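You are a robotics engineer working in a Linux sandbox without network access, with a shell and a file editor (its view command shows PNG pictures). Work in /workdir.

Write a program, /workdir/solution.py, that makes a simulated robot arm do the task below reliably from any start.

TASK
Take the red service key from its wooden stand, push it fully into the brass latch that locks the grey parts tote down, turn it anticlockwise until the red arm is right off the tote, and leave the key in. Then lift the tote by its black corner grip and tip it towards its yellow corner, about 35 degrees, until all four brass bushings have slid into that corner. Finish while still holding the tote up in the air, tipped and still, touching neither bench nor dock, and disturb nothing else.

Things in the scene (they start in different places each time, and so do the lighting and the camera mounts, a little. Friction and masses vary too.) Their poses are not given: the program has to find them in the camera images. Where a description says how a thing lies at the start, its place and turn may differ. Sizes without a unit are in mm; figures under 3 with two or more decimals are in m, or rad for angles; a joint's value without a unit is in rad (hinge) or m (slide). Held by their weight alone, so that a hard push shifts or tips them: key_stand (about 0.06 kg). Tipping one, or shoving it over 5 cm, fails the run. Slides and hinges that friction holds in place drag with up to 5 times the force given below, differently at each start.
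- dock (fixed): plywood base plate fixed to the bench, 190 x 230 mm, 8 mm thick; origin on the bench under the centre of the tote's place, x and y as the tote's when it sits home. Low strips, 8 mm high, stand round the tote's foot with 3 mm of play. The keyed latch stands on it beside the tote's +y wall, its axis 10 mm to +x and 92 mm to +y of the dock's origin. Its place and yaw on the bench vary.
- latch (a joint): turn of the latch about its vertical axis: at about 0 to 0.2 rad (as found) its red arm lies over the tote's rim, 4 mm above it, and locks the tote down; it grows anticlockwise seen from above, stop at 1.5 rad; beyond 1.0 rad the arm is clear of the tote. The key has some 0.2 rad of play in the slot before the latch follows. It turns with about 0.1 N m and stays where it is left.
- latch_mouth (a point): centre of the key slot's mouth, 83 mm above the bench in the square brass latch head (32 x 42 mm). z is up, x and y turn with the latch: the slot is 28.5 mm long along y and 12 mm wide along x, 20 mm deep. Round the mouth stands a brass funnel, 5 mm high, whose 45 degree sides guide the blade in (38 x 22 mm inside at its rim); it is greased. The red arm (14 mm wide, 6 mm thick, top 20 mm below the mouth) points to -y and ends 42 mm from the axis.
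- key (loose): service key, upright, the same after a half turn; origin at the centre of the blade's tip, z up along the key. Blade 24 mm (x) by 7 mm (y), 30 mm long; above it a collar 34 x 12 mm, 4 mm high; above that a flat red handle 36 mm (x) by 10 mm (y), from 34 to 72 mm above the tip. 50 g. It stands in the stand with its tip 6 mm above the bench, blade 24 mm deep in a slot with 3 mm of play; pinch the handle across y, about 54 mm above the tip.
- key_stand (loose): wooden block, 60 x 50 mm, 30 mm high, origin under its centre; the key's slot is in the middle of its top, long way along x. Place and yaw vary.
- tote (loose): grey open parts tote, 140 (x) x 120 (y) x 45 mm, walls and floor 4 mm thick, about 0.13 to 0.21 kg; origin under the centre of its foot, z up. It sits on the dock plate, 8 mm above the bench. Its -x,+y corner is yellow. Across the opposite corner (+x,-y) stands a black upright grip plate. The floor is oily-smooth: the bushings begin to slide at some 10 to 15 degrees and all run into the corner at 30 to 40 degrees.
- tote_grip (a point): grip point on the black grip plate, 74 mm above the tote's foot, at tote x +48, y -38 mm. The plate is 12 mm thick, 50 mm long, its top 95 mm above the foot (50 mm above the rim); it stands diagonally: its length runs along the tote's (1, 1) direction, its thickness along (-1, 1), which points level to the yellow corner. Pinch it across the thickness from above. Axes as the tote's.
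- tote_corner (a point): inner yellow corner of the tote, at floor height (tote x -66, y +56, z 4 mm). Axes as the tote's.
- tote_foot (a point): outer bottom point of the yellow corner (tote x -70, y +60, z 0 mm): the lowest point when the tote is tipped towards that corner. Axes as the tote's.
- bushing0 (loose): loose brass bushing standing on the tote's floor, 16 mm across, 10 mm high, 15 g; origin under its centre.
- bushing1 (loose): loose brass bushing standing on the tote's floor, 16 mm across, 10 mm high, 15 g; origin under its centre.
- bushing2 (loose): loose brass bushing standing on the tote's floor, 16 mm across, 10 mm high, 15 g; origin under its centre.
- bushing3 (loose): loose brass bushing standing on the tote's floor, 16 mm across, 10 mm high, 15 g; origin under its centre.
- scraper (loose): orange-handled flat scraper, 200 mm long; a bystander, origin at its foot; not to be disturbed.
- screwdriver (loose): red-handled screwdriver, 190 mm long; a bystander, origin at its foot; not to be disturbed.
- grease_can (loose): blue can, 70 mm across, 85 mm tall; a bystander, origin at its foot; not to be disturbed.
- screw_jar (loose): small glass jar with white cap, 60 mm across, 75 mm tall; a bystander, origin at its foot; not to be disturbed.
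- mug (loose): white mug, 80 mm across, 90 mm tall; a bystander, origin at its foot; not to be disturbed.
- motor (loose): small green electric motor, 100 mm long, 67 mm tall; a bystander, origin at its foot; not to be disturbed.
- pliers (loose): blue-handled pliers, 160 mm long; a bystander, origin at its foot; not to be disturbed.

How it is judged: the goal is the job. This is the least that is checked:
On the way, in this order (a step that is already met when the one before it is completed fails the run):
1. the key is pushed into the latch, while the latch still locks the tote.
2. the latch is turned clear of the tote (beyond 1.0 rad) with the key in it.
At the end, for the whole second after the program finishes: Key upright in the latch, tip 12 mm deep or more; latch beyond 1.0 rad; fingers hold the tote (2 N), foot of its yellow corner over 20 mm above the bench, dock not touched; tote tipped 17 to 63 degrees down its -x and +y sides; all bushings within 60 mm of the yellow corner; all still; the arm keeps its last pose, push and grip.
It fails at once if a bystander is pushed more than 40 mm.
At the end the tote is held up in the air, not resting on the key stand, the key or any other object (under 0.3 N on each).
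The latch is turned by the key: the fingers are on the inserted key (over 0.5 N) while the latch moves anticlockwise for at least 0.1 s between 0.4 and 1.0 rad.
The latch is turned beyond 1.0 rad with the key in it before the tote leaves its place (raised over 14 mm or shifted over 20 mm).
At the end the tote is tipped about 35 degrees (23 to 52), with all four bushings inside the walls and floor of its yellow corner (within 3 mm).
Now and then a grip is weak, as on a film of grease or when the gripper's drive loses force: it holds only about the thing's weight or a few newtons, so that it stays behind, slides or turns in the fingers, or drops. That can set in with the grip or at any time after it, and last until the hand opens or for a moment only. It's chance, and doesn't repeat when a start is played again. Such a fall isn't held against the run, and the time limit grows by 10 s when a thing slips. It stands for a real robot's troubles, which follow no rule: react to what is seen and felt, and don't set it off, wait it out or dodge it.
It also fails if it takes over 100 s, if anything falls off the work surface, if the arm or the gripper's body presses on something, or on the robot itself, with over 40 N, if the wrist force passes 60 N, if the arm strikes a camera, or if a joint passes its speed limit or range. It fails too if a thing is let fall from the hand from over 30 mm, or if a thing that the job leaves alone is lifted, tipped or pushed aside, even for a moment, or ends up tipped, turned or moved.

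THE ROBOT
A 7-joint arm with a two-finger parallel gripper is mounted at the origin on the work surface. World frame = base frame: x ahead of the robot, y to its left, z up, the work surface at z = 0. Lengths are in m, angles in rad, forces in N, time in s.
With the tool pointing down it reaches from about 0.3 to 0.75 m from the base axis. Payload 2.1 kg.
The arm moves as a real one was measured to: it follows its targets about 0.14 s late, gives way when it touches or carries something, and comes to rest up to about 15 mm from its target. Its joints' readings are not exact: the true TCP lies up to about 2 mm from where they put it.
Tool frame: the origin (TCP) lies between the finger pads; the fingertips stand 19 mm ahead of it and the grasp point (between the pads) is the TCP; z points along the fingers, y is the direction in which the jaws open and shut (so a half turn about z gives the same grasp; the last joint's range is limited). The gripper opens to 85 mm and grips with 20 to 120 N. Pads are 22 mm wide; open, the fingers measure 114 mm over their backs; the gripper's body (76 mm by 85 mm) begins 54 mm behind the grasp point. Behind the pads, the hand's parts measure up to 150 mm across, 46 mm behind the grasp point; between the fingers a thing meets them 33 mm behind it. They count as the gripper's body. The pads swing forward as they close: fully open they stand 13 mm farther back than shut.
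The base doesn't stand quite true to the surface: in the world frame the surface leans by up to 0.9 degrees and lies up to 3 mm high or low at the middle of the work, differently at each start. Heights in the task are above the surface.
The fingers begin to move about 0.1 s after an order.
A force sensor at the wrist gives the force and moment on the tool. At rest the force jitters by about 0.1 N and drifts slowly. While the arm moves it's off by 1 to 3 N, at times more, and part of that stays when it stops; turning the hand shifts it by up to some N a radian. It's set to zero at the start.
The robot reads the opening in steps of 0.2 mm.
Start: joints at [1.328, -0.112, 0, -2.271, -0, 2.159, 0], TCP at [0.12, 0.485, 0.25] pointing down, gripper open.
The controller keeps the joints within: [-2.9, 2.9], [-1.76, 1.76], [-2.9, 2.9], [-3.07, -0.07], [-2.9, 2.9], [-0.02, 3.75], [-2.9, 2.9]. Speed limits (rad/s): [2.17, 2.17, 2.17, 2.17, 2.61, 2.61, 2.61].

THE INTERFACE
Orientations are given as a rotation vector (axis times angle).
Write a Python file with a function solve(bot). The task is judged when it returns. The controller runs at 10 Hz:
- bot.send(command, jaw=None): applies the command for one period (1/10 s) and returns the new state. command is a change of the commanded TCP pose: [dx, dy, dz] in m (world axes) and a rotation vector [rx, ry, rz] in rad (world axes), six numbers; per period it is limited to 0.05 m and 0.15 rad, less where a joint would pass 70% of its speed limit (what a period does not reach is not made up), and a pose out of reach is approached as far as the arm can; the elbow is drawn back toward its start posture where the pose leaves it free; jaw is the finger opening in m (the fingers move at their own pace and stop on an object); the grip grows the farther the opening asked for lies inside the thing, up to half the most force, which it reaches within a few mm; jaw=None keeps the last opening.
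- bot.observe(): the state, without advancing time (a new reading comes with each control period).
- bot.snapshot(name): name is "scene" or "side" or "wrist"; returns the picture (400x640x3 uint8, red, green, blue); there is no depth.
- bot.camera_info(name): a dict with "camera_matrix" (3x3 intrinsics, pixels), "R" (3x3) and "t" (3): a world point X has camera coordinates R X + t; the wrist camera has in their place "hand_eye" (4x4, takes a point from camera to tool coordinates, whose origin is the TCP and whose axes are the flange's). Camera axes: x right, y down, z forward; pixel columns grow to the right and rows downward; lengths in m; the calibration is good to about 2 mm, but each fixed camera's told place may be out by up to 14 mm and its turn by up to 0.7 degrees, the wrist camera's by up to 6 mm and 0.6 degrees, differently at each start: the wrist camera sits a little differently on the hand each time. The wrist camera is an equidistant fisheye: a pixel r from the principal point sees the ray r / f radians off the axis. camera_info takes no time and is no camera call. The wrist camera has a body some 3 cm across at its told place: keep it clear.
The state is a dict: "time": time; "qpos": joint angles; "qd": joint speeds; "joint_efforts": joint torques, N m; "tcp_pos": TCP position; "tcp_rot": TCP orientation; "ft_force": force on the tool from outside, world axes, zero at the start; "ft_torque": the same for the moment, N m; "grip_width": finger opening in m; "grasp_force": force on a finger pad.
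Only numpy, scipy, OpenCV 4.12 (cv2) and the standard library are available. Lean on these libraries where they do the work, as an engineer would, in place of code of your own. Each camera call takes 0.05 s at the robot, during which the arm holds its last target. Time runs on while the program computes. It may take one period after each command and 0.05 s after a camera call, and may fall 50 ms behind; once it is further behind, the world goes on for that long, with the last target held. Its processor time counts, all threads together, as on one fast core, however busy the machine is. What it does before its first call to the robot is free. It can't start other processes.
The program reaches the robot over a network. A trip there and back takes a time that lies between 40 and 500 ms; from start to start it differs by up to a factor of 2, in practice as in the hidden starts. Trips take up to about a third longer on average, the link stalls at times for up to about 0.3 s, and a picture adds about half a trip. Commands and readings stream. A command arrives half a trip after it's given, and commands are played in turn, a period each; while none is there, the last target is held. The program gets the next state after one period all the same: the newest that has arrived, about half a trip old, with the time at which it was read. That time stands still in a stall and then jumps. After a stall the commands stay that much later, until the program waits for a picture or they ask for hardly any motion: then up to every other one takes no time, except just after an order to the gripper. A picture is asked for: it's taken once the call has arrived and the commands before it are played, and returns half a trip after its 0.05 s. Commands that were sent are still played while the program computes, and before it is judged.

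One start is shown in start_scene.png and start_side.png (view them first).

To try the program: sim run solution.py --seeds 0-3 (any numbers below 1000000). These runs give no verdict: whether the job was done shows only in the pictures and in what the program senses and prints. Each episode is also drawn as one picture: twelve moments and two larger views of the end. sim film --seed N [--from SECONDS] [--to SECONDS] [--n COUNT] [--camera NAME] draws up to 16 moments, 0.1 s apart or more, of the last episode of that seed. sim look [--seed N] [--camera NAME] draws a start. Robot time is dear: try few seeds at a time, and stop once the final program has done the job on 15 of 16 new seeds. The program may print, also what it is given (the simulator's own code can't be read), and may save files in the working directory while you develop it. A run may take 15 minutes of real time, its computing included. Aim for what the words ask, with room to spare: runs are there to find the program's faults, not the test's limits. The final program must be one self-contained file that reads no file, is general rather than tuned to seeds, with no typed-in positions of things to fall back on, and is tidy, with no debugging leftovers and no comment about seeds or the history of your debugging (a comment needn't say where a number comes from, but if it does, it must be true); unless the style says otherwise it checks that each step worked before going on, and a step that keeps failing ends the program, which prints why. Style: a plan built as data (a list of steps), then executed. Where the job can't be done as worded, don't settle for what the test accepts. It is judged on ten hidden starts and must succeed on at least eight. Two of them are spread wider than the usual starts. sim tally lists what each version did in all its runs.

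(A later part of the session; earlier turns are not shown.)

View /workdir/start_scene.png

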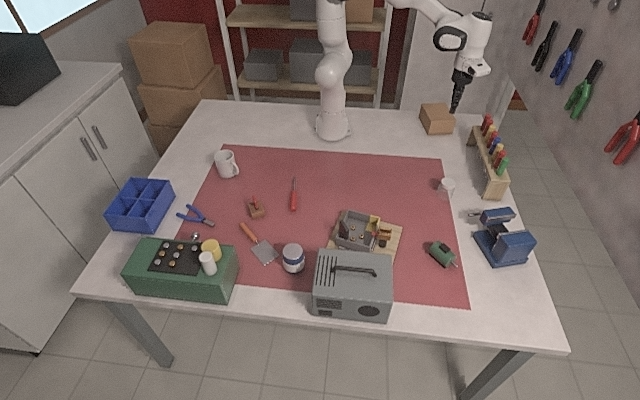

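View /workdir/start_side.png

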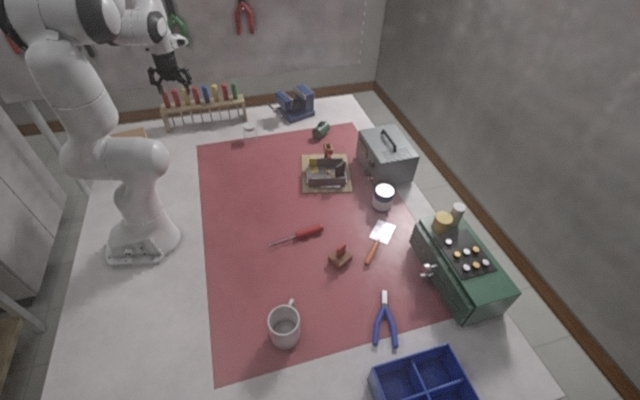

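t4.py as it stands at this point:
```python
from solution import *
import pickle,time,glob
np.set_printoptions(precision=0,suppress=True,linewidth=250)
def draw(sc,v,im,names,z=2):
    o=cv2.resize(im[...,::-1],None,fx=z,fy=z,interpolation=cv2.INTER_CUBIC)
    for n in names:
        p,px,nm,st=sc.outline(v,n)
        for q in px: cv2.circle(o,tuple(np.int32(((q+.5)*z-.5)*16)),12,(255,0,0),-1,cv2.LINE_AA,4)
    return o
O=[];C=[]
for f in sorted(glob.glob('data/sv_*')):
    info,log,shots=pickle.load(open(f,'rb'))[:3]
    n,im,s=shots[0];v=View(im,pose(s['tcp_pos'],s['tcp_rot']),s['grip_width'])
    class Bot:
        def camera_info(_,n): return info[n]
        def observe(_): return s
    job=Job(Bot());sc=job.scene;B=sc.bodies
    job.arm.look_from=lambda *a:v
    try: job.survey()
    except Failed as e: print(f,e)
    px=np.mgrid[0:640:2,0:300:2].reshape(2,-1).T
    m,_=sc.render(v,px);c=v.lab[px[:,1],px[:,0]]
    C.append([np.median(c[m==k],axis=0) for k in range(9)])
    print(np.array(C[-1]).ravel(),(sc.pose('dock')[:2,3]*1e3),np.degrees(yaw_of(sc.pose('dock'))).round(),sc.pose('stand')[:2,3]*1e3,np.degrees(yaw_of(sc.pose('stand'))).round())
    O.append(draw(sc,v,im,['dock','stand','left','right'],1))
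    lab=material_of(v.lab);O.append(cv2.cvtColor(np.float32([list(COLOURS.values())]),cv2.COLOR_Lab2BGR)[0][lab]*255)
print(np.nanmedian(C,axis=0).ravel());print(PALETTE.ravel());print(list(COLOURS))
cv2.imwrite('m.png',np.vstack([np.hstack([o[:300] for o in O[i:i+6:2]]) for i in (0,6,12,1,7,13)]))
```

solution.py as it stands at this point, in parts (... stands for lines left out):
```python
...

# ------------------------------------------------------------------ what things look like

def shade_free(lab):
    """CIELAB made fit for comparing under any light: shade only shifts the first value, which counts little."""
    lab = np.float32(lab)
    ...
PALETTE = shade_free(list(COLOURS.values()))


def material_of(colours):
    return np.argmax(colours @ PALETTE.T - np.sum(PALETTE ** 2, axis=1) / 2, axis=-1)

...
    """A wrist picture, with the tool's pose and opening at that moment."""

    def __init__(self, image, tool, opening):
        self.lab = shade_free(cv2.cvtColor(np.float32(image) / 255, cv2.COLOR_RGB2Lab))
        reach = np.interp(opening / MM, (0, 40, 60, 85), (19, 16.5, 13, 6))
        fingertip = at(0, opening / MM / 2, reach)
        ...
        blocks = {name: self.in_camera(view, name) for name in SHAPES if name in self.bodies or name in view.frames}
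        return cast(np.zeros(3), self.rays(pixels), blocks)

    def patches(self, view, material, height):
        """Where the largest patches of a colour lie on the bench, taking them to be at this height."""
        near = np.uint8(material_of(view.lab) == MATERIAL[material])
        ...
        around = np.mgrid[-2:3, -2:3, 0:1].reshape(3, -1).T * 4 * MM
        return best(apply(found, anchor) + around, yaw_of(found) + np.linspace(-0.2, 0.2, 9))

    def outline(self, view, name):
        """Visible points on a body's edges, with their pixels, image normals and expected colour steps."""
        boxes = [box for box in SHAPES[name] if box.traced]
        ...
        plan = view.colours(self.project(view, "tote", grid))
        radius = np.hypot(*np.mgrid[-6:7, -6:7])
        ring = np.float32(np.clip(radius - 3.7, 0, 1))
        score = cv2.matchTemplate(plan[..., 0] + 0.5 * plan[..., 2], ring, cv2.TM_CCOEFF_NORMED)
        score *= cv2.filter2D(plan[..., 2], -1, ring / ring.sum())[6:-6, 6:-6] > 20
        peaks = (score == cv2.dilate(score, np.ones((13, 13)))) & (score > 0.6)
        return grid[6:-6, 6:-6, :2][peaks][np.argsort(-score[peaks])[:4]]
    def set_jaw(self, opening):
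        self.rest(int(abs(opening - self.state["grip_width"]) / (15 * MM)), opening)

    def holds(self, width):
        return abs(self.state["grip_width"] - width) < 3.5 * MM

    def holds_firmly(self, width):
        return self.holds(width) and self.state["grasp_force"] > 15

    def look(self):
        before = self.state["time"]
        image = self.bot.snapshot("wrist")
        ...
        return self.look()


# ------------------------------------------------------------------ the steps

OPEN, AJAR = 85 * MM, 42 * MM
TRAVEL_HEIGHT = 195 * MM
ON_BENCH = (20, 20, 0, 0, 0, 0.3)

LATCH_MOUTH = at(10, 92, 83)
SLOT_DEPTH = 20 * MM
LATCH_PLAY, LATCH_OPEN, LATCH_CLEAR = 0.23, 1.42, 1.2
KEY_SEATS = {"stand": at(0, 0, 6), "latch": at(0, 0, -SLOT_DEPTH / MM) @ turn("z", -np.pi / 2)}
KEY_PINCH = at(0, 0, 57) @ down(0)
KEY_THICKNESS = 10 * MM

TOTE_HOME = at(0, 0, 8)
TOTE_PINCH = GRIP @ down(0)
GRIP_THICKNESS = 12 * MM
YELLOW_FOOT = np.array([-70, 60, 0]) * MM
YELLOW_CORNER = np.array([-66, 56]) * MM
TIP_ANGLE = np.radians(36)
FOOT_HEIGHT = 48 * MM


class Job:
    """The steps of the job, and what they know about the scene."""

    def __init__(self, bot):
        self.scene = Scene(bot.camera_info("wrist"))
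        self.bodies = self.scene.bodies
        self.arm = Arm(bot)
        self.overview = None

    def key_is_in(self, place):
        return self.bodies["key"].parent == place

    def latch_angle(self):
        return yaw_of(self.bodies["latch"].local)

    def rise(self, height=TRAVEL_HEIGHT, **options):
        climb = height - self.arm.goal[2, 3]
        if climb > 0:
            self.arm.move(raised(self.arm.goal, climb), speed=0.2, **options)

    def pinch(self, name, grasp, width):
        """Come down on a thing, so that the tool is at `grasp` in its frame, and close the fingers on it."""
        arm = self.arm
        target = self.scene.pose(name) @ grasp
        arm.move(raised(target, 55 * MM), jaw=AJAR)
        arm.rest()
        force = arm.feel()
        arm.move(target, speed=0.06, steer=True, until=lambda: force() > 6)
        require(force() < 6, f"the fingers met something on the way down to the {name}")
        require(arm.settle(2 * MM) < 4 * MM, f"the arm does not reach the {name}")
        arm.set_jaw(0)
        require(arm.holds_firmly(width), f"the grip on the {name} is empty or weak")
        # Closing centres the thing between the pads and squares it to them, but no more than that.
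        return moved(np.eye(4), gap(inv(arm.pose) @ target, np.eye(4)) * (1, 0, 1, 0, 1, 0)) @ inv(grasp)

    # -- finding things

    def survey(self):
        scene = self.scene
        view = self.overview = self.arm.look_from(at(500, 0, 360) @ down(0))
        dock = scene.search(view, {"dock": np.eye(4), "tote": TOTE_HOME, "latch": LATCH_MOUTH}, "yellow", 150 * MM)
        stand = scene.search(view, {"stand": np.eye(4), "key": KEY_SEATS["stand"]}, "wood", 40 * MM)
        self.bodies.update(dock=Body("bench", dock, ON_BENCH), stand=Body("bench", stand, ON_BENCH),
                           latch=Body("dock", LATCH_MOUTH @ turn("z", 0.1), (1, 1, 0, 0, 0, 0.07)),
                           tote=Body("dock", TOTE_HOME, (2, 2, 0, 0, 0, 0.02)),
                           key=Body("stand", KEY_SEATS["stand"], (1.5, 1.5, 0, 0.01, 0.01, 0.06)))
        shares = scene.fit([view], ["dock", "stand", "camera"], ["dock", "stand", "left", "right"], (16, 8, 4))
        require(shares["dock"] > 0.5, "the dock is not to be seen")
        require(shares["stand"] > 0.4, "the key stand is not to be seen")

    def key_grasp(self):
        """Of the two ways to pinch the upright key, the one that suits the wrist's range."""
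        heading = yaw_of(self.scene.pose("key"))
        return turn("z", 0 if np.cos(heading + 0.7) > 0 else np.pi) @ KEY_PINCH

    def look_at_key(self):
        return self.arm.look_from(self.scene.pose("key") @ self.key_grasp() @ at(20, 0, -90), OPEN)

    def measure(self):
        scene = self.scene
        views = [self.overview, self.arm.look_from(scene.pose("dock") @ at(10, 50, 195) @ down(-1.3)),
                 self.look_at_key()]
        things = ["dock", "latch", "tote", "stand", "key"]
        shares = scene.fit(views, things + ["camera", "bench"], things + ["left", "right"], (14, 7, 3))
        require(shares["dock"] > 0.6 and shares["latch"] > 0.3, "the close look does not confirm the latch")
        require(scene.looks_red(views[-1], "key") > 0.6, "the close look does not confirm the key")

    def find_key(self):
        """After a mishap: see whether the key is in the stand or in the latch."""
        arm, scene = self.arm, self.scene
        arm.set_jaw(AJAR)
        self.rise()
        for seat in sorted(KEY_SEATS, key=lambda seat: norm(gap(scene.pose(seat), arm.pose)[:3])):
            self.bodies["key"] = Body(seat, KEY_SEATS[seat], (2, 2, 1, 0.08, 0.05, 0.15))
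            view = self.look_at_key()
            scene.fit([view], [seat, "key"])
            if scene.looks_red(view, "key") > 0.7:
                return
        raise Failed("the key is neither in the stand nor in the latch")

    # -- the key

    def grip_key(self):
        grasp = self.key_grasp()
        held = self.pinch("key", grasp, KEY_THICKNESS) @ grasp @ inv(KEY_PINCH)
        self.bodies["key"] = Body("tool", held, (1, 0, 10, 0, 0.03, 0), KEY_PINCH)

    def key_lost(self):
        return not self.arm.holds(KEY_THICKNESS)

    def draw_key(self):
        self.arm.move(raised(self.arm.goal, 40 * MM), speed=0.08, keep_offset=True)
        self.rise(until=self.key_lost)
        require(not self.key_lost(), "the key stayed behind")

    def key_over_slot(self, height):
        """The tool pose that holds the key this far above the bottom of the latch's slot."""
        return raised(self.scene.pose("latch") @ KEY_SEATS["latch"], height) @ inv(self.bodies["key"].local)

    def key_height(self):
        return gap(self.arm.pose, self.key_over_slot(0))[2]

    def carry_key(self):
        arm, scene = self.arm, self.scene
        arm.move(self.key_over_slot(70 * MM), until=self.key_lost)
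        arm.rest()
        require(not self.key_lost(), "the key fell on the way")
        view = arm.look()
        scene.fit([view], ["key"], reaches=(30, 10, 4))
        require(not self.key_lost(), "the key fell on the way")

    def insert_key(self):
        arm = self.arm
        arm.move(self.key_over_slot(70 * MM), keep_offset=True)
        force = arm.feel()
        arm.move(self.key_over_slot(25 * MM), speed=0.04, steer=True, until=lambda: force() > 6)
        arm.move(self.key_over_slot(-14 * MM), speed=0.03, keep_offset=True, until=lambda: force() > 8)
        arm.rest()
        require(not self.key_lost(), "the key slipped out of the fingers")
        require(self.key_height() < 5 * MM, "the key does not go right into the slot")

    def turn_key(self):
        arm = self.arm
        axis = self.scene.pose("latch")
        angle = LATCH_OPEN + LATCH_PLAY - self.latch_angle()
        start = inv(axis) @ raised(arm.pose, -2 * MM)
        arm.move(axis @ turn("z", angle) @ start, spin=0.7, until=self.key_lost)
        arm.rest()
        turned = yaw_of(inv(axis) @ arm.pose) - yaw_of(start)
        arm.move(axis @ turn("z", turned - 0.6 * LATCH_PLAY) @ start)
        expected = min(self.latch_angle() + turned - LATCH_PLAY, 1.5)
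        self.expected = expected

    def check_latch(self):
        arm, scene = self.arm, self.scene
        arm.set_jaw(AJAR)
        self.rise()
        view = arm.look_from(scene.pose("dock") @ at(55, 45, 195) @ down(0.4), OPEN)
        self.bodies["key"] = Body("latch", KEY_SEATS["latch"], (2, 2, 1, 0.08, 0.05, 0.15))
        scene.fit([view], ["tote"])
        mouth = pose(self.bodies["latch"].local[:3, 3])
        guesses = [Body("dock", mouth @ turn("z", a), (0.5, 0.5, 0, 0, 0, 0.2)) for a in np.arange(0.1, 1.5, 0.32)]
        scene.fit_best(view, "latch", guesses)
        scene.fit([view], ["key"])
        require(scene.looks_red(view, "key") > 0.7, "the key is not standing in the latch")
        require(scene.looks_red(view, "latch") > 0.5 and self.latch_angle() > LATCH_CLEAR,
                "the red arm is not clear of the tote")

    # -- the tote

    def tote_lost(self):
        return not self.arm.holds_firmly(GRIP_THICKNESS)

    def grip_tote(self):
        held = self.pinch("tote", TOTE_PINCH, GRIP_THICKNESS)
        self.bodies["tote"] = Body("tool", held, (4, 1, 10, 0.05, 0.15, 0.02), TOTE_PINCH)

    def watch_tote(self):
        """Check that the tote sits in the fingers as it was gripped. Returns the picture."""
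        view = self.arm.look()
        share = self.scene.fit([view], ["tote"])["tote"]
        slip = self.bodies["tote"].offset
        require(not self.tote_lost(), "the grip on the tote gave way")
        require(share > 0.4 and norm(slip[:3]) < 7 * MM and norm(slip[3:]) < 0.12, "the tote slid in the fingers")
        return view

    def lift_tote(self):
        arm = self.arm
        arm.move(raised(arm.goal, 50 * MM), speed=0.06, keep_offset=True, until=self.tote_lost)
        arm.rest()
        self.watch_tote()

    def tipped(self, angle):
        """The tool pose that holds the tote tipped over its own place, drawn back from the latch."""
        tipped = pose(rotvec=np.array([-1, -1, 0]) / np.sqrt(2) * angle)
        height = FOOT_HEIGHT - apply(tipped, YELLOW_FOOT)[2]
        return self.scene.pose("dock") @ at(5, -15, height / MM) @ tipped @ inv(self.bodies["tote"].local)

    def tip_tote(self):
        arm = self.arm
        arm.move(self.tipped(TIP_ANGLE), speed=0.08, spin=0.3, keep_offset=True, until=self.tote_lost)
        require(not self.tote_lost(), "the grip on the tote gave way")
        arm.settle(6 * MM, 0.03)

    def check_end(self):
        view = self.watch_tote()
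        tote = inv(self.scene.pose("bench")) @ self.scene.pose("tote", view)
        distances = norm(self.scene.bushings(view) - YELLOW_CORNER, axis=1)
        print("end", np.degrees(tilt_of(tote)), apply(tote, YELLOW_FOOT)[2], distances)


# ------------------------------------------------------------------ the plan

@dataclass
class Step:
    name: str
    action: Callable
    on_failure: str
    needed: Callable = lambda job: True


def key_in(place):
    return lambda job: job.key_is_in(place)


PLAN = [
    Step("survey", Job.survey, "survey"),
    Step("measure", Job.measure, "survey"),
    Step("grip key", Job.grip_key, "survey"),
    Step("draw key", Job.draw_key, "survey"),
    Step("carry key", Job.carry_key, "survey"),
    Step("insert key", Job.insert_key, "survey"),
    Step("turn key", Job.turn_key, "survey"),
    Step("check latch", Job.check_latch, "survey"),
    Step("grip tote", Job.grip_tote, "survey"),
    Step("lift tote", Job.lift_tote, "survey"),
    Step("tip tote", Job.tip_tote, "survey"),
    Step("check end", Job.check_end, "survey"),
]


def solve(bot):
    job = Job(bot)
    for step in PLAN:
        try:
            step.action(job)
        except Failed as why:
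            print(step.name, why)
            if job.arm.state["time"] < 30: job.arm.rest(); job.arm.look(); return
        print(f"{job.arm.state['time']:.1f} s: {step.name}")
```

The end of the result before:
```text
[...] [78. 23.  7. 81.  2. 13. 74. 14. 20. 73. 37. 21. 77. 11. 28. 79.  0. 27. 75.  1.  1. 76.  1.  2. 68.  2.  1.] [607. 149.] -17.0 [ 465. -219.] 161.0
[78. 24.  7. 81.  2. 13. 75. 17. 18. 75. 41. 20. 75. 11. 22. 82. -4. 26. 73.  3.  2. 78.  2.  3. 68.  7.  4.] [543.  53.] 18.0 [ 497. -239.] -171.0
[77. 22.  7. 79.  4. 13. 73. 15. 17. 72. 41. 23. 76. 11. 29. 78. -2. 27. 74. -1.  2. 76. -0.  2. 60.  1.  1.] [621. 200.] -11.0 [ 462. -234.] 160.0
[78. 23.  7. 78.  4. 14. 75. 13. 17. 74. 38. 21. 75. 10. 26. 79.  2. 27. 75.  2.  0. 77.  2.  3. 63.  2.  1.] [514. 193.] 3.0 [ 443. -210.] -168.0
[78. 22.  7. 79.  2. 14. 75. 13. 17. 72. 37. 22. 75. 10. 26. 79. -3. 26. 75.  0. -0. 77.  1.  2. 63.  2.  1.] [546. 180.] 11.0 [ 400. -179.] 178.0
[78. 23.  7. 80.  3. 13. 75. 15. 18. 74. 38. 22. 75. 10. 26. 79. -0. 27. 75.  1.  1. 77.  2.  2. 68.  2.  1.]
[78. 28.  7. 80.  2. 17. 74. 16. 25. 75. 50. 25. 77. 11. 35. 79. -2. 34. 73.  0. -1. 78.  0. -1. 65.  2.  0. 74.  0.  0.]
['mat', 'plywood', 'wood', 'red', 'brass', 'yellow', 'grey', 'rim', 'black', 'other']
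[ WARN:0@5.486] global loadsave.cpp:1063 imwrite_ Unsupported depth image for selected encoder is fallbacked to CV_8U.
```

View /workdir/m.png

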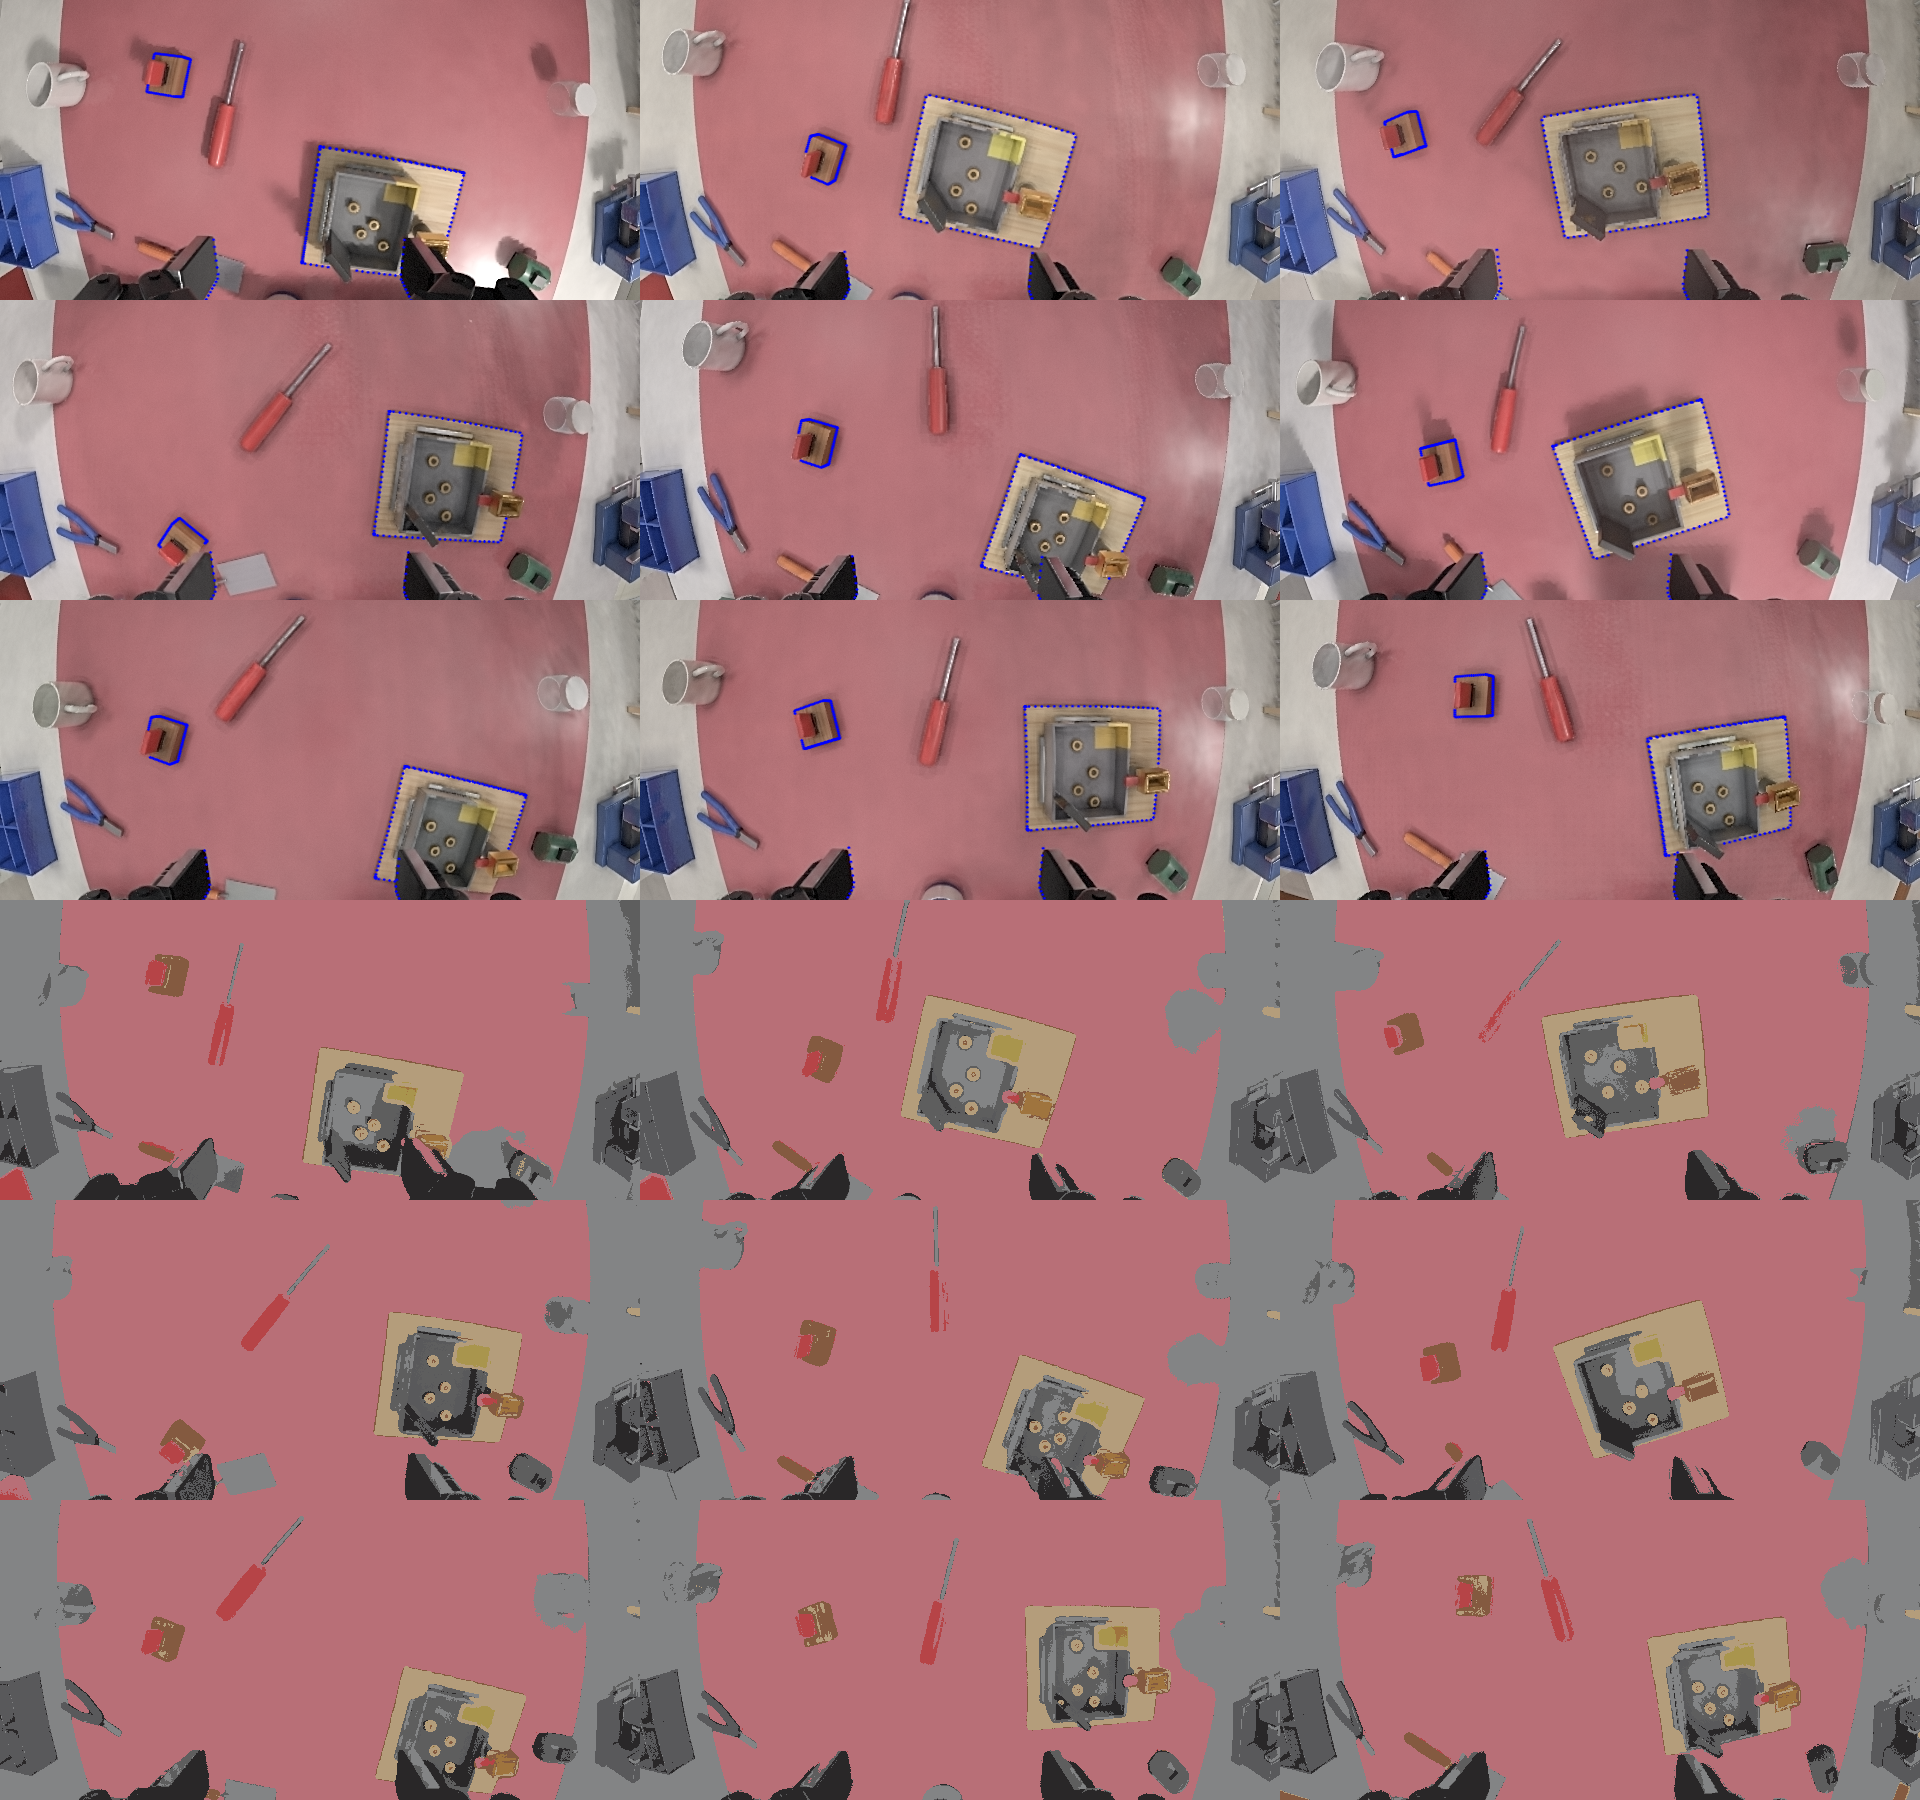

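```bash
cd /workdir; python3 - <<'E'
s=open('solution.py').read()
i=s.index('def shade_free');j=s.index('def material_of')
s=s[:i]+'''def shade_free(image):
    """CIELAB divided by brightness, so that shade only shifts the first value, and that not by much."""
    lab = cv2.cvtColor(np.float32(image) / 255, cv2.COLOR_RGB2Lab)
    level = lab[..., :1] + 20
    return np.dstack([18 * np.log(level), 70 * lab[..., 1:] / level])


# Typical shade-free colours; "other" has no dependable one.
COLOURS = {"mat": (78, 23, 7), "plywood": (80, 3, 13), "wood": (75, 15, 19), "red": (74, 39, 21),
           "brass": (76, 10, 27), "yellow": (79, -1, 27), "grey": (73, 1, 1), "rim": (78, 1, 1),
           "black": (65, 2, 1), "other": (73, 1, 1)}
MATERIAL = {name: i for i, name in enumerate(COLOURS)}
PALETTE = np.float32(list(COLOURS.values()))


'''+s[j:]
s=s.replace("self.lab = shade_free(cv2.cvtColor(np.float32(image) / 255, cv2.COLOR_RGB2Lab))","self.picture = shade_free(image)").replace("self.lab","self.picture").replace("view.lab","view.picture")
i=s.index('    def patches(');j=s.index('    def outline(')
s=s[:i]+'''    def patches(self, view, mask, height):
        """Where the largest patches of a mask lie on the bench, taking them to be at this height."""
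        mask = cv2.morphologyEx(np.uint8(mask), cv2.MORPH_OPEN, np.ones((3, 3)))
        count, _, stats, centres = cv2.connectedComponentsWithStats(mask)
        if count < 2:
            return []
        camera = inv(self.pose("bench")) @ self.pose("camera", view)
        rays = self.rays(centres[1 + np.argsort(-stats[1:, cv2.CC_STAT_AREA])[:10]]) @ camera[:3, :3].T
        return camera[:3, 3] + rays * (height - camera[2, 3]) / np.minimum(rays[:, 2:], -0.05)

    def search(self, view, blocks, clues, radius):
        """Roughly where on the bench `blocks` stand: tries every turn at every patch of the colours in `clues`."""
        eye = np.array([0, 0, 2.0])
        grid = np.mgrid[-radius:radius:41j, -radius:radius:41j, 0:1].reshape(3, -1).T
        length = norm(grid - eye, axis=1)
        kinds, depth = cast(eye, (grid - eye) / length[:, None], blocks)
        points = eye + (grid - eye) * np.minimum(depth / length, 1)[:, None]
        groups = [np.flatnonzero(kinds == kind) for kind in set(kinds) - {MATERIAL["other"]}]
        picks = np.concatenate([g[np.linspace(0, len(g) - 1, min(len(g), 30), dtype=int)] for g in groups])

        def best(trials):
            trials = np.array(trials)
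            pixels = self.project(view, "bench", points[picks] @ trials[:, :3, :3].mT + trials[:, None, :3, 3])
            colours = view.colours(pixels)
            error = norm(colours - PALETTE[kinds[picks]], axis=2)
            on_dock = 4 + norm(colours - PALETTE[MATERIAL["plywood"]], axis=2)
            error = np.where(kinds[picks] == MATERIAL["mat"], np.minimum(error, on_dock), error)
            return trials[np.where(view.shows(pixels), np.minimum(error, 20), 20).mean(axis=1).argmin()]

        materials, trials = material_of(view.picture), []
        spins = np.array([turn("z", yaw) for yaw in np.arange(0, 2 * np.pi, 0.15)])
        for clue in clues:
            anchor = points[kinds == MATERIAL[clue]].mean(axis=0)
            for spot in self.patches(view, materials == MATERIAL[clue], anchor[2]):
                trials.extend(pose(spot) @ spins @ pose(-anchor))
        require(trials, f"nothing {clues[0]} is in sight")
        found = best(trials)
        nudges = np.array([at(x, y, 0) @ turn("z", yaw) for x, y, yaw in
                           itertools.product(range(-8, 9, 4), range(-8, 9, 4), np.linspace(-0.2, 0.2, 7))])
        return best(best(found @ nudges) @ nudges)

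'''+s[j:]
i=s.index('# ------------------------------------------------------------------ the steps')
s=s[:i]+'''# ------------------------------------------------------------------ the steps

OPEN, AJAR = 85 * MM, 42 * MM
TRAVEL_HEIGHT = 195 * MM
SURVEY_POSES = [at(x, y, 400) @ down(0) for x, y in ((550, 0), (450, -60), (620, 60))]
ON_BENCH = (20, 20, 0, 0, 0, 0.3)

LATCH_MOUTH = at(10, 92, 83)
LATCH_PLAY, LATCH_OPEN, LATCH_CLEAR = 0.24, 1.43, 1.15

KEY_SEATS = {"stand": at(0, 0, 6), "latch": at(0, 0, -20) @ turn("z", -np.pi / 2)}
KEY_SEATED = (2, 2, 1, 0.08, 0.05, 0.15)
KEY_PINCH = at(0, 0, 57) @ down(0)
KEY_THICKNESS, KEY_WIDTH = 10 * MM, 36 * MM
# A key that lies flat is pinched by its edges with the hand leaning 45 degrees. Leaning the
# hand 45 degrees the other way then stands the key upright.
KEY_LYING = at(-45, 0, 5.5) @ turn("z", np.pi / 2) @ turn("x", np.pi / 2)
KEY_EDGE_PINCH = inv(KEY_LYING) @ at(12, 0, 21) @ down(0) @ turn("y", -np.pi / 4)

TOTE_HOME = at(0, 0, 8)
TOTE_PINCH = GRIP @ down(0)
GRIP_THICKNESS = 12 * MM
YELLOW_FOOT = np.array([-70, 60, 0]) * MM
YELLOW_CORNER = np.array([-66, 56]) * MM
TIP_ANGLE = np.radians(36)
FOOT_HEIGHT = 48 * MM


class Job:
    """The steps of the job, and what they know about the scene."""

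    def __init__(self, bot):
        self.scene = Scene(bot.camera_info("wrist"))
        self.bodies = self.scene.bodies
        self.arm = Arm(bot)
        self.survey_poses = itertools.cycle(SURVEY_POSES)
        self.view = None
        self.held_width = None

    def latch_angle(self):
        return yaw_of(self.bodies["latch"].local)

    def lost(self):
        return abs(self.arm.state["grip_width"] - self.held_width) > 3.5 * MM

    def weak(self):
        return self.lost() or self.arm.state["grasp_force"] < 15

    def rise(self, **options):
        climb = TRAVEL_HEIGHT - self.arm.goal[2, 3]
        if climb > 0:
            self.arm.move(raised(self.arm.goal, climb), speed=0.2, **options)

    def let_go(self):
        self.arm.set_jaw(max(AJAR, self.arm.state["grip_width"] + 20 * MM))
        self.rise()

    def pinch(self, name, grasp, width):
        """Come down to `grasp` on a thing and close the fingers. Returns the thing's pose in the hand."""
        arm = self.arm
        target = self.scene.pose(name) @ grasp
        arm.move(raised(target, 55 * MM), jaw=max(AJAR, width + 20 * MM))
        arm.rest()
        force = arm.feel()
        arm.move(target, speed=0.06, steer=True, until=lambda: force() > 6)
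        require(force() < 6, f"the fingers met something on the way down to the {name}")
        require(arm.settle(2 * MM) < 4 * MM, f"the arm does not reach the {name}")
        arm.set_jaw(0)
        self.held_width = width
        require(not self.weak(), f"the grip on the {name} is empty or weak")
        # Closing centres the thing between the pads and squares it to them, but no more than that.
        return moved(np.eye(4), gap(inv(arm.pose) @ target, np.eye(4)) * (1, 0, 1, 0, 1, 0)) @ inv(grasp)

    # -- finding things

    def survey(self):
        scene = self.scene
        view = self.view = self.arm.look_from(next(self.survey_poses))
        dock = scene.search(view, {"dock": np.eye(4), "tote": TOTE_HOME, "latch": LATCH_MOUTH},
                            ("yellow", "brass", "plywood"), 150 * MM)
        stand = scene.search(view, {"stand": np.eye(4), "key": KEY_SEATS["stand"]}, ("wood", "red"), 40 * MM)
        self.bodies.update(dock=Body("bench", dock, ON_BENCH), stand=Body("bench", stand, ON_BENCH),
                           latch=Body("dock", LATCH_MOUTH @ turn("z", 0.1), (1, 1, 0, 0, 0, 0.07)),
                           tote=Body("dock", TOTE_HOME, (2, 2, 0, 0, 0, 0.02)),
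                           key=Body("stand", KEY_SEATS["stand"], (1.5, 1.5, 0, 0.01, 0.01, 0.06)))
        shares = scene.fit([view], ["dock", "stand", "camera"], ["dock", "stand", "left", "right"], (16, 8, 4))
        require(shares["dock"] > 0.5, "the dock is not to be seen")
        require(shares["stand"] > 0.35, "the key stand is not to be seen")

    def half_turn(self):
        """No turn or a half turn of the upright key: whichever suits the wrist's range for pinching it."""
        return turn("z", 0 if np.cos(yaw_of(self.scene.pose("key")) + 0.7) > 0 else np.pi)

    def look_at_key(self):
        return self.arm.look_from(self.scene.pose("key") @ self.half_turn() @ KEY_PINCH @ at(20, 0, -90), OPEN)

    def look_at_dock(self):
        return self.arm.look_from(self.scene.pose("dock") @ at(55, 45, 195) @ down(0.4), OPEN)

    def measure(self):
        scene = self.scene
        views = [self.view, self.arm.look_from(scene.pose("dock") @ at(10, 50, 195) @ down(-1.3)), self.look_at_key()]
        things = ["dock", "latch", "tote", "stand", "key"]
        shares = scene.fit(views, things + ["camera", "bench"], things + ["left", "right"], (14, 7, 3))
        require(shares["dock"] > 0.6 and shares["latch"] > 0.3, "the close look does not confirm the latch")
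        require(scene.looks_red(views[-1], "key") > 0.5, "the close look does not confirm the key")

    def key_stands_in(self, seat, view):
        self.bodies["key"] = Body(seat, KEY_SEATS[seat], KEY_SEATED)
        self.scene.fit([view], ["key", seat] if seat == "stand" else ["key"])
        return self.scene.looks_red(view, "key") > 0.5

    def confirm_key_in(self, seat):
        self.bodies["key"] = Body(seat, KEY_SEATS[seat], KEY_SEATED)
        return self.key_stands_in(seat, self.look_at_key())

    def find_key(self):
        """Look for the key in the stand or latch under the hand, then all over the way between them."""
        arm, scene = self.arm, self.scene
        self.let_go()
        for seat in KEY_SEATS:
            if norm(gap(scene.pose(seat), arm.goal)[:2]) < 80 * MM and self.confirm_key_in(seat):
                return
        x, y = (scene.pose("stand")[:2, 3] + scene.pose("latch")[:2, 3]) / 2 / MM
        view = self.view = arm.look_from(at(x + 30, y, 310) @ down(0), OPEN)
        for seat in KEY_SEATS:
            if self.key_stands_in(seat, view) and self.confirm_key_in(seat):
                return
        spot = scene.search(view, {"key": KEY_LYING}, ("red",), 55 * MM)
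        self.bodies["key"] = Body("bench", spot @ KEY_LYING, (10, 6, 10, 0.05, 0.3, 0.05), KEY_PINCH)
        share = scene.fit([view], ["key"])["key"]
        require(share > 0.4 and scene.looks_red(view, "key") > 0.5, "the key is not to be seen")

    # -- the key

    def hold_key(self, held):
        self.bodies["key"] = Body("tool", held, (1, 0, 10, 0, 0.03, 0), KEY_PINCH)

    def grip_key(self):
        half_turn = self.half_turn()
        self.hold_key(self.pinch("key", half_turn @ KEY_PINCH, KEY_THICKNESS) @ half_turn)

    def take_key(self):
        self.grip_key()
        self.arm.move(raised(self.arm.goal, 40 * MM), speed=0.08, keep_offset=True)
        self.rise(until=self.lost)
        require(not self.lost(), "the key stayed behind")

    def pick_up_key(self):
        arm, scene = self.arm, self.scene
        flat = scene.pose("key") @ inv(KEY_LYING)
        heading = np.angle(np.exp(1j * (yaw_of(flat) - np.arctan2(flat[1, 3], flat[0, 3]))))
        require(abs(heading) < 2.8, "the fallen key points where the wrist cannot turn")
        close_up = arm.look_from(flat @ at(35, 0, 150) @ down(0))
        scene.fit([self.view, close_up], ["key"])
        require(tilt_of(scene.pose("key") @ inv(KEY_LYING)) < 0.3, "the fallen key does not lie flat")
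        arm.move(raised(scene.pose("key") @ KEY_EDGE_PINCH, 120 * MM), spin=0.7)
        self.bodies["key"] = Body("tool", self.pinch("key", KEY_EDGE_PINCH, KEY_WIDTH), (0,) * 6)
        self.rise(until=self.lost)
        require(not self.lost(), "the fallen key stayed behind")
        arm.move(pose(arm.goal[:3, 3]) @ down(yaw_of(arm.goal)), spin=0.7)
        arm.move(pose(arm.goal[:3, 3]) @ down(0))

    def over_slot(self, height):
        """The tool pose that holds the key this far above the bottom of the latch's slot."""
        return raised(self.scene.pose("latch") @ KEY_SEATS["latch"], height) @ inv(self.bodies["key"].local)

    def carry_key(self):
        arm, key = self.arm, self.bodies["key"]
        self.rise(until=self.lost)
        arm.move(self.over_slot(70 * MM), spin=0.9, until=self.lost)
        arm.rest()
        if key.slack.any() and not self.lost():
            slid = [Body("tool", at(0, 0, z) @ key.local, (1, 0, 6, 0, 0.03, 0), KEY_PINCH) for z in (0, 8, 16, 24)]
            self.scene.fit_best(arm.look(), "key", slid)
        require(not self.lost(), "the key fell")

    def push_key_home(self, force):
        arm = self.arm
        below = gap(self.over_slot(-14 * MM), arm.goal)[2]
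        arm.move(raised(arm.goal, below), speed=0.03, keep_offset=True, until=lambda: force() > 8 or self.lost())
        arm.rest()
        require(not self.lost(), "the key slipped out of the fingers")
        require(gap(arm.pose, self.over_slot(0))[2] < 5 * MM, "the key does not go right into the slot")

    def insert_key(self):
        arm = self.arm
        arm.move(self.over_slot(60 * MM), keep_offset=True)
        force = arm.feel()
        arm.move(self.over_slot(25 * MM), speed=0.04, steer=True, until=lambda: force() > 6 or self.lost())
        self.push_key_home(force)

    def release_key(self):
        self.arm.move(raised(self.arm.pose, -2 * MM))
        self.let_go()
        self.arm.move(pose(self.arm.goal[:3, 3]) @ down(yaw_of(self.arm.goal)))
        require(self.confirm_key_in("latch"), "the key is not standing in the latch")

    def regrip_key(self):
        self.grip_key()
        self.push_key_home(self.arm.feel())

    def turn_key(self):
        arm = self.arm
        axis = self.scene.pose("dock") @ pose(self.bodies["latch"].local[:3, 3])
        start = inv(axis) @ raised(arm.pose, -2 * MM)
        end = LATCH_OPEN + LATCH_PLAY - np.pi / 2
        angle = (end - yaw_of(start) + 0.5) % np.pi - 0.5
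        arm.move(axis @ turn("z", angle) @ start, spin=0.7, until=self.lost)
        arm.rest()
        # Turning back within the play frees the blade, so that the key stays upright when let go.
        turned = yaw_of(inv(axis) @ arm.pose @ inv(start))
        arm.move(axis @ turn("z", turned - 0.8 * LATCH_PLAY) @ start)
        self.let_go()
        self.check_latch()

    def check_latch(self):
        scene = self.scene
        view = self.look_at_dock()
        self.bodies["key"] = Body("latch", KEY_SEATS["latch"], KEY_SEATED)
        mouth = pose(self.bodies["latch"].local[:3, 3])
        guesses = [Body("dock", mouth @ turn("z", a), (0.5, 0.5, 0, 0, 0, 0.2)) for a in np.linspace(0.1, 1.4, 5)]
        scene.fit_best(view, "latch", guesses)
        scene.fit([view], ["tote"])
        require(self.key_stands_in("latch", view), "the key is not standing in the latch")
        require(self.latch_angle() > LATCH_CLEAR, "the red arm is not clear of the tote")

    # -- the tote

    def put_tote_down(self):
        """Bring the tote back to its place, if the fingers still have it, and see where it stands."""
        arm, scene = self.arm, self.scene
        arm.rest()
        if self.bodies["tote"].parent == "tool" and arm.state["grip_width"] > 6 * MM:
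            home = scene.pose("dock") @ TOTE_HOME @ TOTE_PINCH
            arm.move(raised(home, min(gap(arm.pose, home)[2], 50 * MM)), speed=0.1, spin=0.5, keep_offset=True)
            force = arm.feel()
            arm.move(home, speed=0.04, steer=True, until=lambda: force() > 8)
        self.let_go()
        view = self.look_at_dock()
        found = scene.pose("bench") @ scene.search(view, {"tote": TOTE_HOME}, ("yellow", "rim", "grey"), 85 * MM)
        guesses = [Body("dock", spot @ TOTE_HOME, (8, 8, 3, 0.05, 0.05, 0.1))
                   for spot in (np.eye(4), inv(scene.pose("dock")) @ found)]
        require(scene.fit_best(view, "tote", guesses, (14, 8, 4, 3)) > 0.4, "the tote is not to be seen standing")

    def grip_tote(self):
        held = self.pinch("tote", TOTE_PINCH, GRIP_THICKNESS)
        self.bodies["tote"] = Body("tool", held, (3, 1, 8, 0.04, 0.1, 0.02), TOTE_PINCH)

    def watch_tote(self):
        """Check that the tote still sits in the fingers as it was gripped."""
        require(not self.weak(), "the grip on the tote gave way")
        self.view = self.arm.look()
        share = self.scene.fit([self.view], ["tote"])["tote"]
        slip = self.bodies["tote"].offset
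        require(share > 0.3 and norm(slip[:3]) < 6 * MM and norm(slip[3:]) < 0.1, "the tote slid in the fingers")
        require(not self.weak(), "the grip on the tote gave way")

    def lift_tote(self):
        arm = self.arm
        force = arm.feel()
        arm.move(raised(arm.goal, 50 * MM), speed=0.06, keep_offset=True, until=lambda: self.weak() or force() < -9)
        arm.rest()
        require(force() > -9, "the tote is caught on something")
        self.watch_tote()

    def tip_to(self, angle, swing=0.0):
        """Tip the tote over its own place, drawn back from the latch; `swing` turns the downhill side."""
        tipped = turn("z", swing + np.pi / 4) @ turn("x", -angle) @ turn("z", -swing - np.pi / 4)
        height = FOOT_HEIGHT - apply(tipped, YELLOW_FOOT)[2]
        tote = self.scene.pose("dock") @ at(5, -15, height / MM) @ tipped
        self.arm.move(tote @ inv(self.bodies["tote"].local), speed=0.08, spin=0.3, keep_offset=True, until=self.weak)
        require(not self.weak(), "the grip on the tote gave way")

    def rock_tote(self):
        for swing in (0.6, -0.6):
            self.tip_to(TIP_ANGLE + np.radians(8), swing)

    def tip_tote(self):
        self.tip_to(TIP_ANGLE)
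        self.arm.settle(6 * MM, 0.03)
        self.watch_tote()
        tote = inv(self.scene.pose("bench")) @ self.scene.pose("tote", self.view)
        tilt, foot = tilt_of(tote), apply(tote, YELLOW_FOOT)[2]
        require(abs(tilt - TIP_ANGLE) < np.radians(7) and foot > 30 * MM, "the tote does not hang as it should")
        print(f"tote tipped {np.degrees(tilt):.0f} degrees, its foot {foot / MM:.0f} mm above the bench")

    def check_bushings(self):
        distances = norm(self.scene.bushings(self.view) - YELLOW_CORNER, axis=1)
        print("bushings at", np.sort(distances / MM).round(), "mm from the yellow corner")
        require(np.sum(distances < 55 * MM) == 4, "not all four bushings are seen in the corner")


# ------------------------------------------------------------------ the plan

def always(job):
    return True


def after_failure(job):
    """Such a step is only ever reached from one that has failed."""
    return False


def key_in(place):
    return lambda job: job.bodies["key"].parent == place


def key_held_by_edges(job):
    return job.bodies["key"].parent == "tool" and job.held_width == KEY_WIDTH


@dataclass
class Step:
    name: str
    action: Callable
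    when: Callable
    fall_back_to: str


PLAN = [
    Step("survey", Job.survey, always, "survey"),
    Step("measure", Job.measure, always, "survey"),
    Step("find key", Job.find_key, after_failure, "find key"),
    Step("take key from stand", Job.take_key, key_in("stand"), "find key"),
    Step("pick up fallen key", Job.pick_up_key, key_in("bench"), "find key"),
    Step("carry key", Job.carry_key, key_in("tool"), "find key"),
    Step("insert key", Job.insert_key, key_in("tool"), "carry key"),
    Step("release key", Job.release_key, key_held_by_edges, "find key"),
    Step("regrip key in latch", Job.regrip_key, key_in("latch"), "find key"),
    Step("turn key", Job.turn_key, always, "find key"),
    Step("put tote down", Job.put_tote_down, after_failure, "put tote down"),
    Step("grip tote", Job.grip_tote, always, "put tote down"),
    Step("lift tote", Job.lift_tote, always, "put tote down"),
    Step("rock tote", Job.rock_tote, after_failure, "put tote down"),
    Step("tip tote", Job.tip_tote, always, "put tote down"),
    Step("check bushings", Job.check_bushings, always, "rock tote"),
]
MAX_FAILURES = 3


def solve(bot):
    job = Job(bot)
    names = [step.name for step in PLAN]
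    failures = Counter()
    index = 0
    while index is not None:
        step = PLAN[index]
        try:
            step.action(job)
        except Failed as why:
            print(f"{job.arm.state['time']:5.1f} s  {step.name}: FAILED, {why}")
            failures[step.name] += 1
            if failures[step.name] == MAX_FAILURES:
                print(f"Giving up: '{step.name}' failed {MAX_FAILURES} times, lastly because {why}.")
                return
            index = names.index(step.fall_back_to)
        else:
            print(f"{job.arm.state['time']:5.1f} s  {step.name}: done")
            index = next((i for i in range(index + 1, len(PLAN)) if PLAN[i].when(job)), None)
    print("The job is done.")
'''
s=s.replace('''    def holds(self, width):
        return abs(self.state["grip_width"] - width) < 3.5 * MM

    def holds_firmly(self, width):
        return self.holds(width) and self.state["grasp_force"] > 15

''','')
s=s.replace("[6:-6, 6:-6] > 20","[6:-6, 6:-6] > 14").replace("plan[..., 0] + 0.5 * plan[..., 2]","plan[..., 0] + 0.3 * plan[..., 2]")
open('solution.py','w').write(s)
E
sed -i 's/v\.lab/v.picture/g; /lab=material_of/d; s/^cv2.imwrite.*/cv2.imwrite("m.png",np.vstack([np.hstack([o[:300] for o in O[i:i+3]]) for i in (0,3,6)]))/' t4.py; python3 t4.py | cut -c100-; python3 -c "
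from solution import *
np.set_printoptions(precision=3,suppress=True)
print(KEY_LYING);print(KEY_LYING@KEY_EDGE_PINCH); print(KEY_SEATS['latch']@KEY_EDGE_PINCH)
t=turn('z', np.pi / 4) @ turn('x', -.6) @ turn('z',  - np.pi / 4);print(apply(t,YELLOW_FOOT))"
```

```text
.  2.  1.] [596.  73.] -9.0 [ 369. -226.] 166.0
.  2.  2.] [517.  22.] -14.0 [ 492. -203.] 156.0
.  8.  4.] [519.  17.] 9.0 [ 449. -315.] -167.0
.  3.  1.] [533. 182.] -5.0 [ 633. -224.] -130.0
.  2.  1.] [606. 148.] -17.0 [ 465. -220.] 159.0
.  7.  4.] [544.  52.] 18.0 [ 498. -240.] -171.0
.  1.  1.] [620. 200.] -11.0 [ 462. -232.] 167.0

.  2.  1.] [514. 193.] 3.0 [454. -31.] -38.0
.  2.  1.] [546. 180.] 11.0 [ 400. -178.] 175.0
.  2.  1.]
.  2.  1. 73.  1.  1.]

[[ 0.    -0.     1.    -0.045]
 [ 1.     0.    -0.     0.   ]
 [ 0.     1.     0.     0.005]
 [ 0.     0.     0.     1.   ]]
[[ 0.707  0.    -0.707  0.012]
 [-0.    -1.    -0.    -0.   ]
 [-0.707  0.    -0.707  0.021]
 [ 0.     0.     0.     1.   ]]
[[-0.707  0.    -0.707  0.015]
 [-0.     1.     0.    -0.   ]
 [ 0.707  0.    -0.707  0.037]
 [ 0.     0.     0.     1.   ]]
[-0.059  0.049 -0.052]
```

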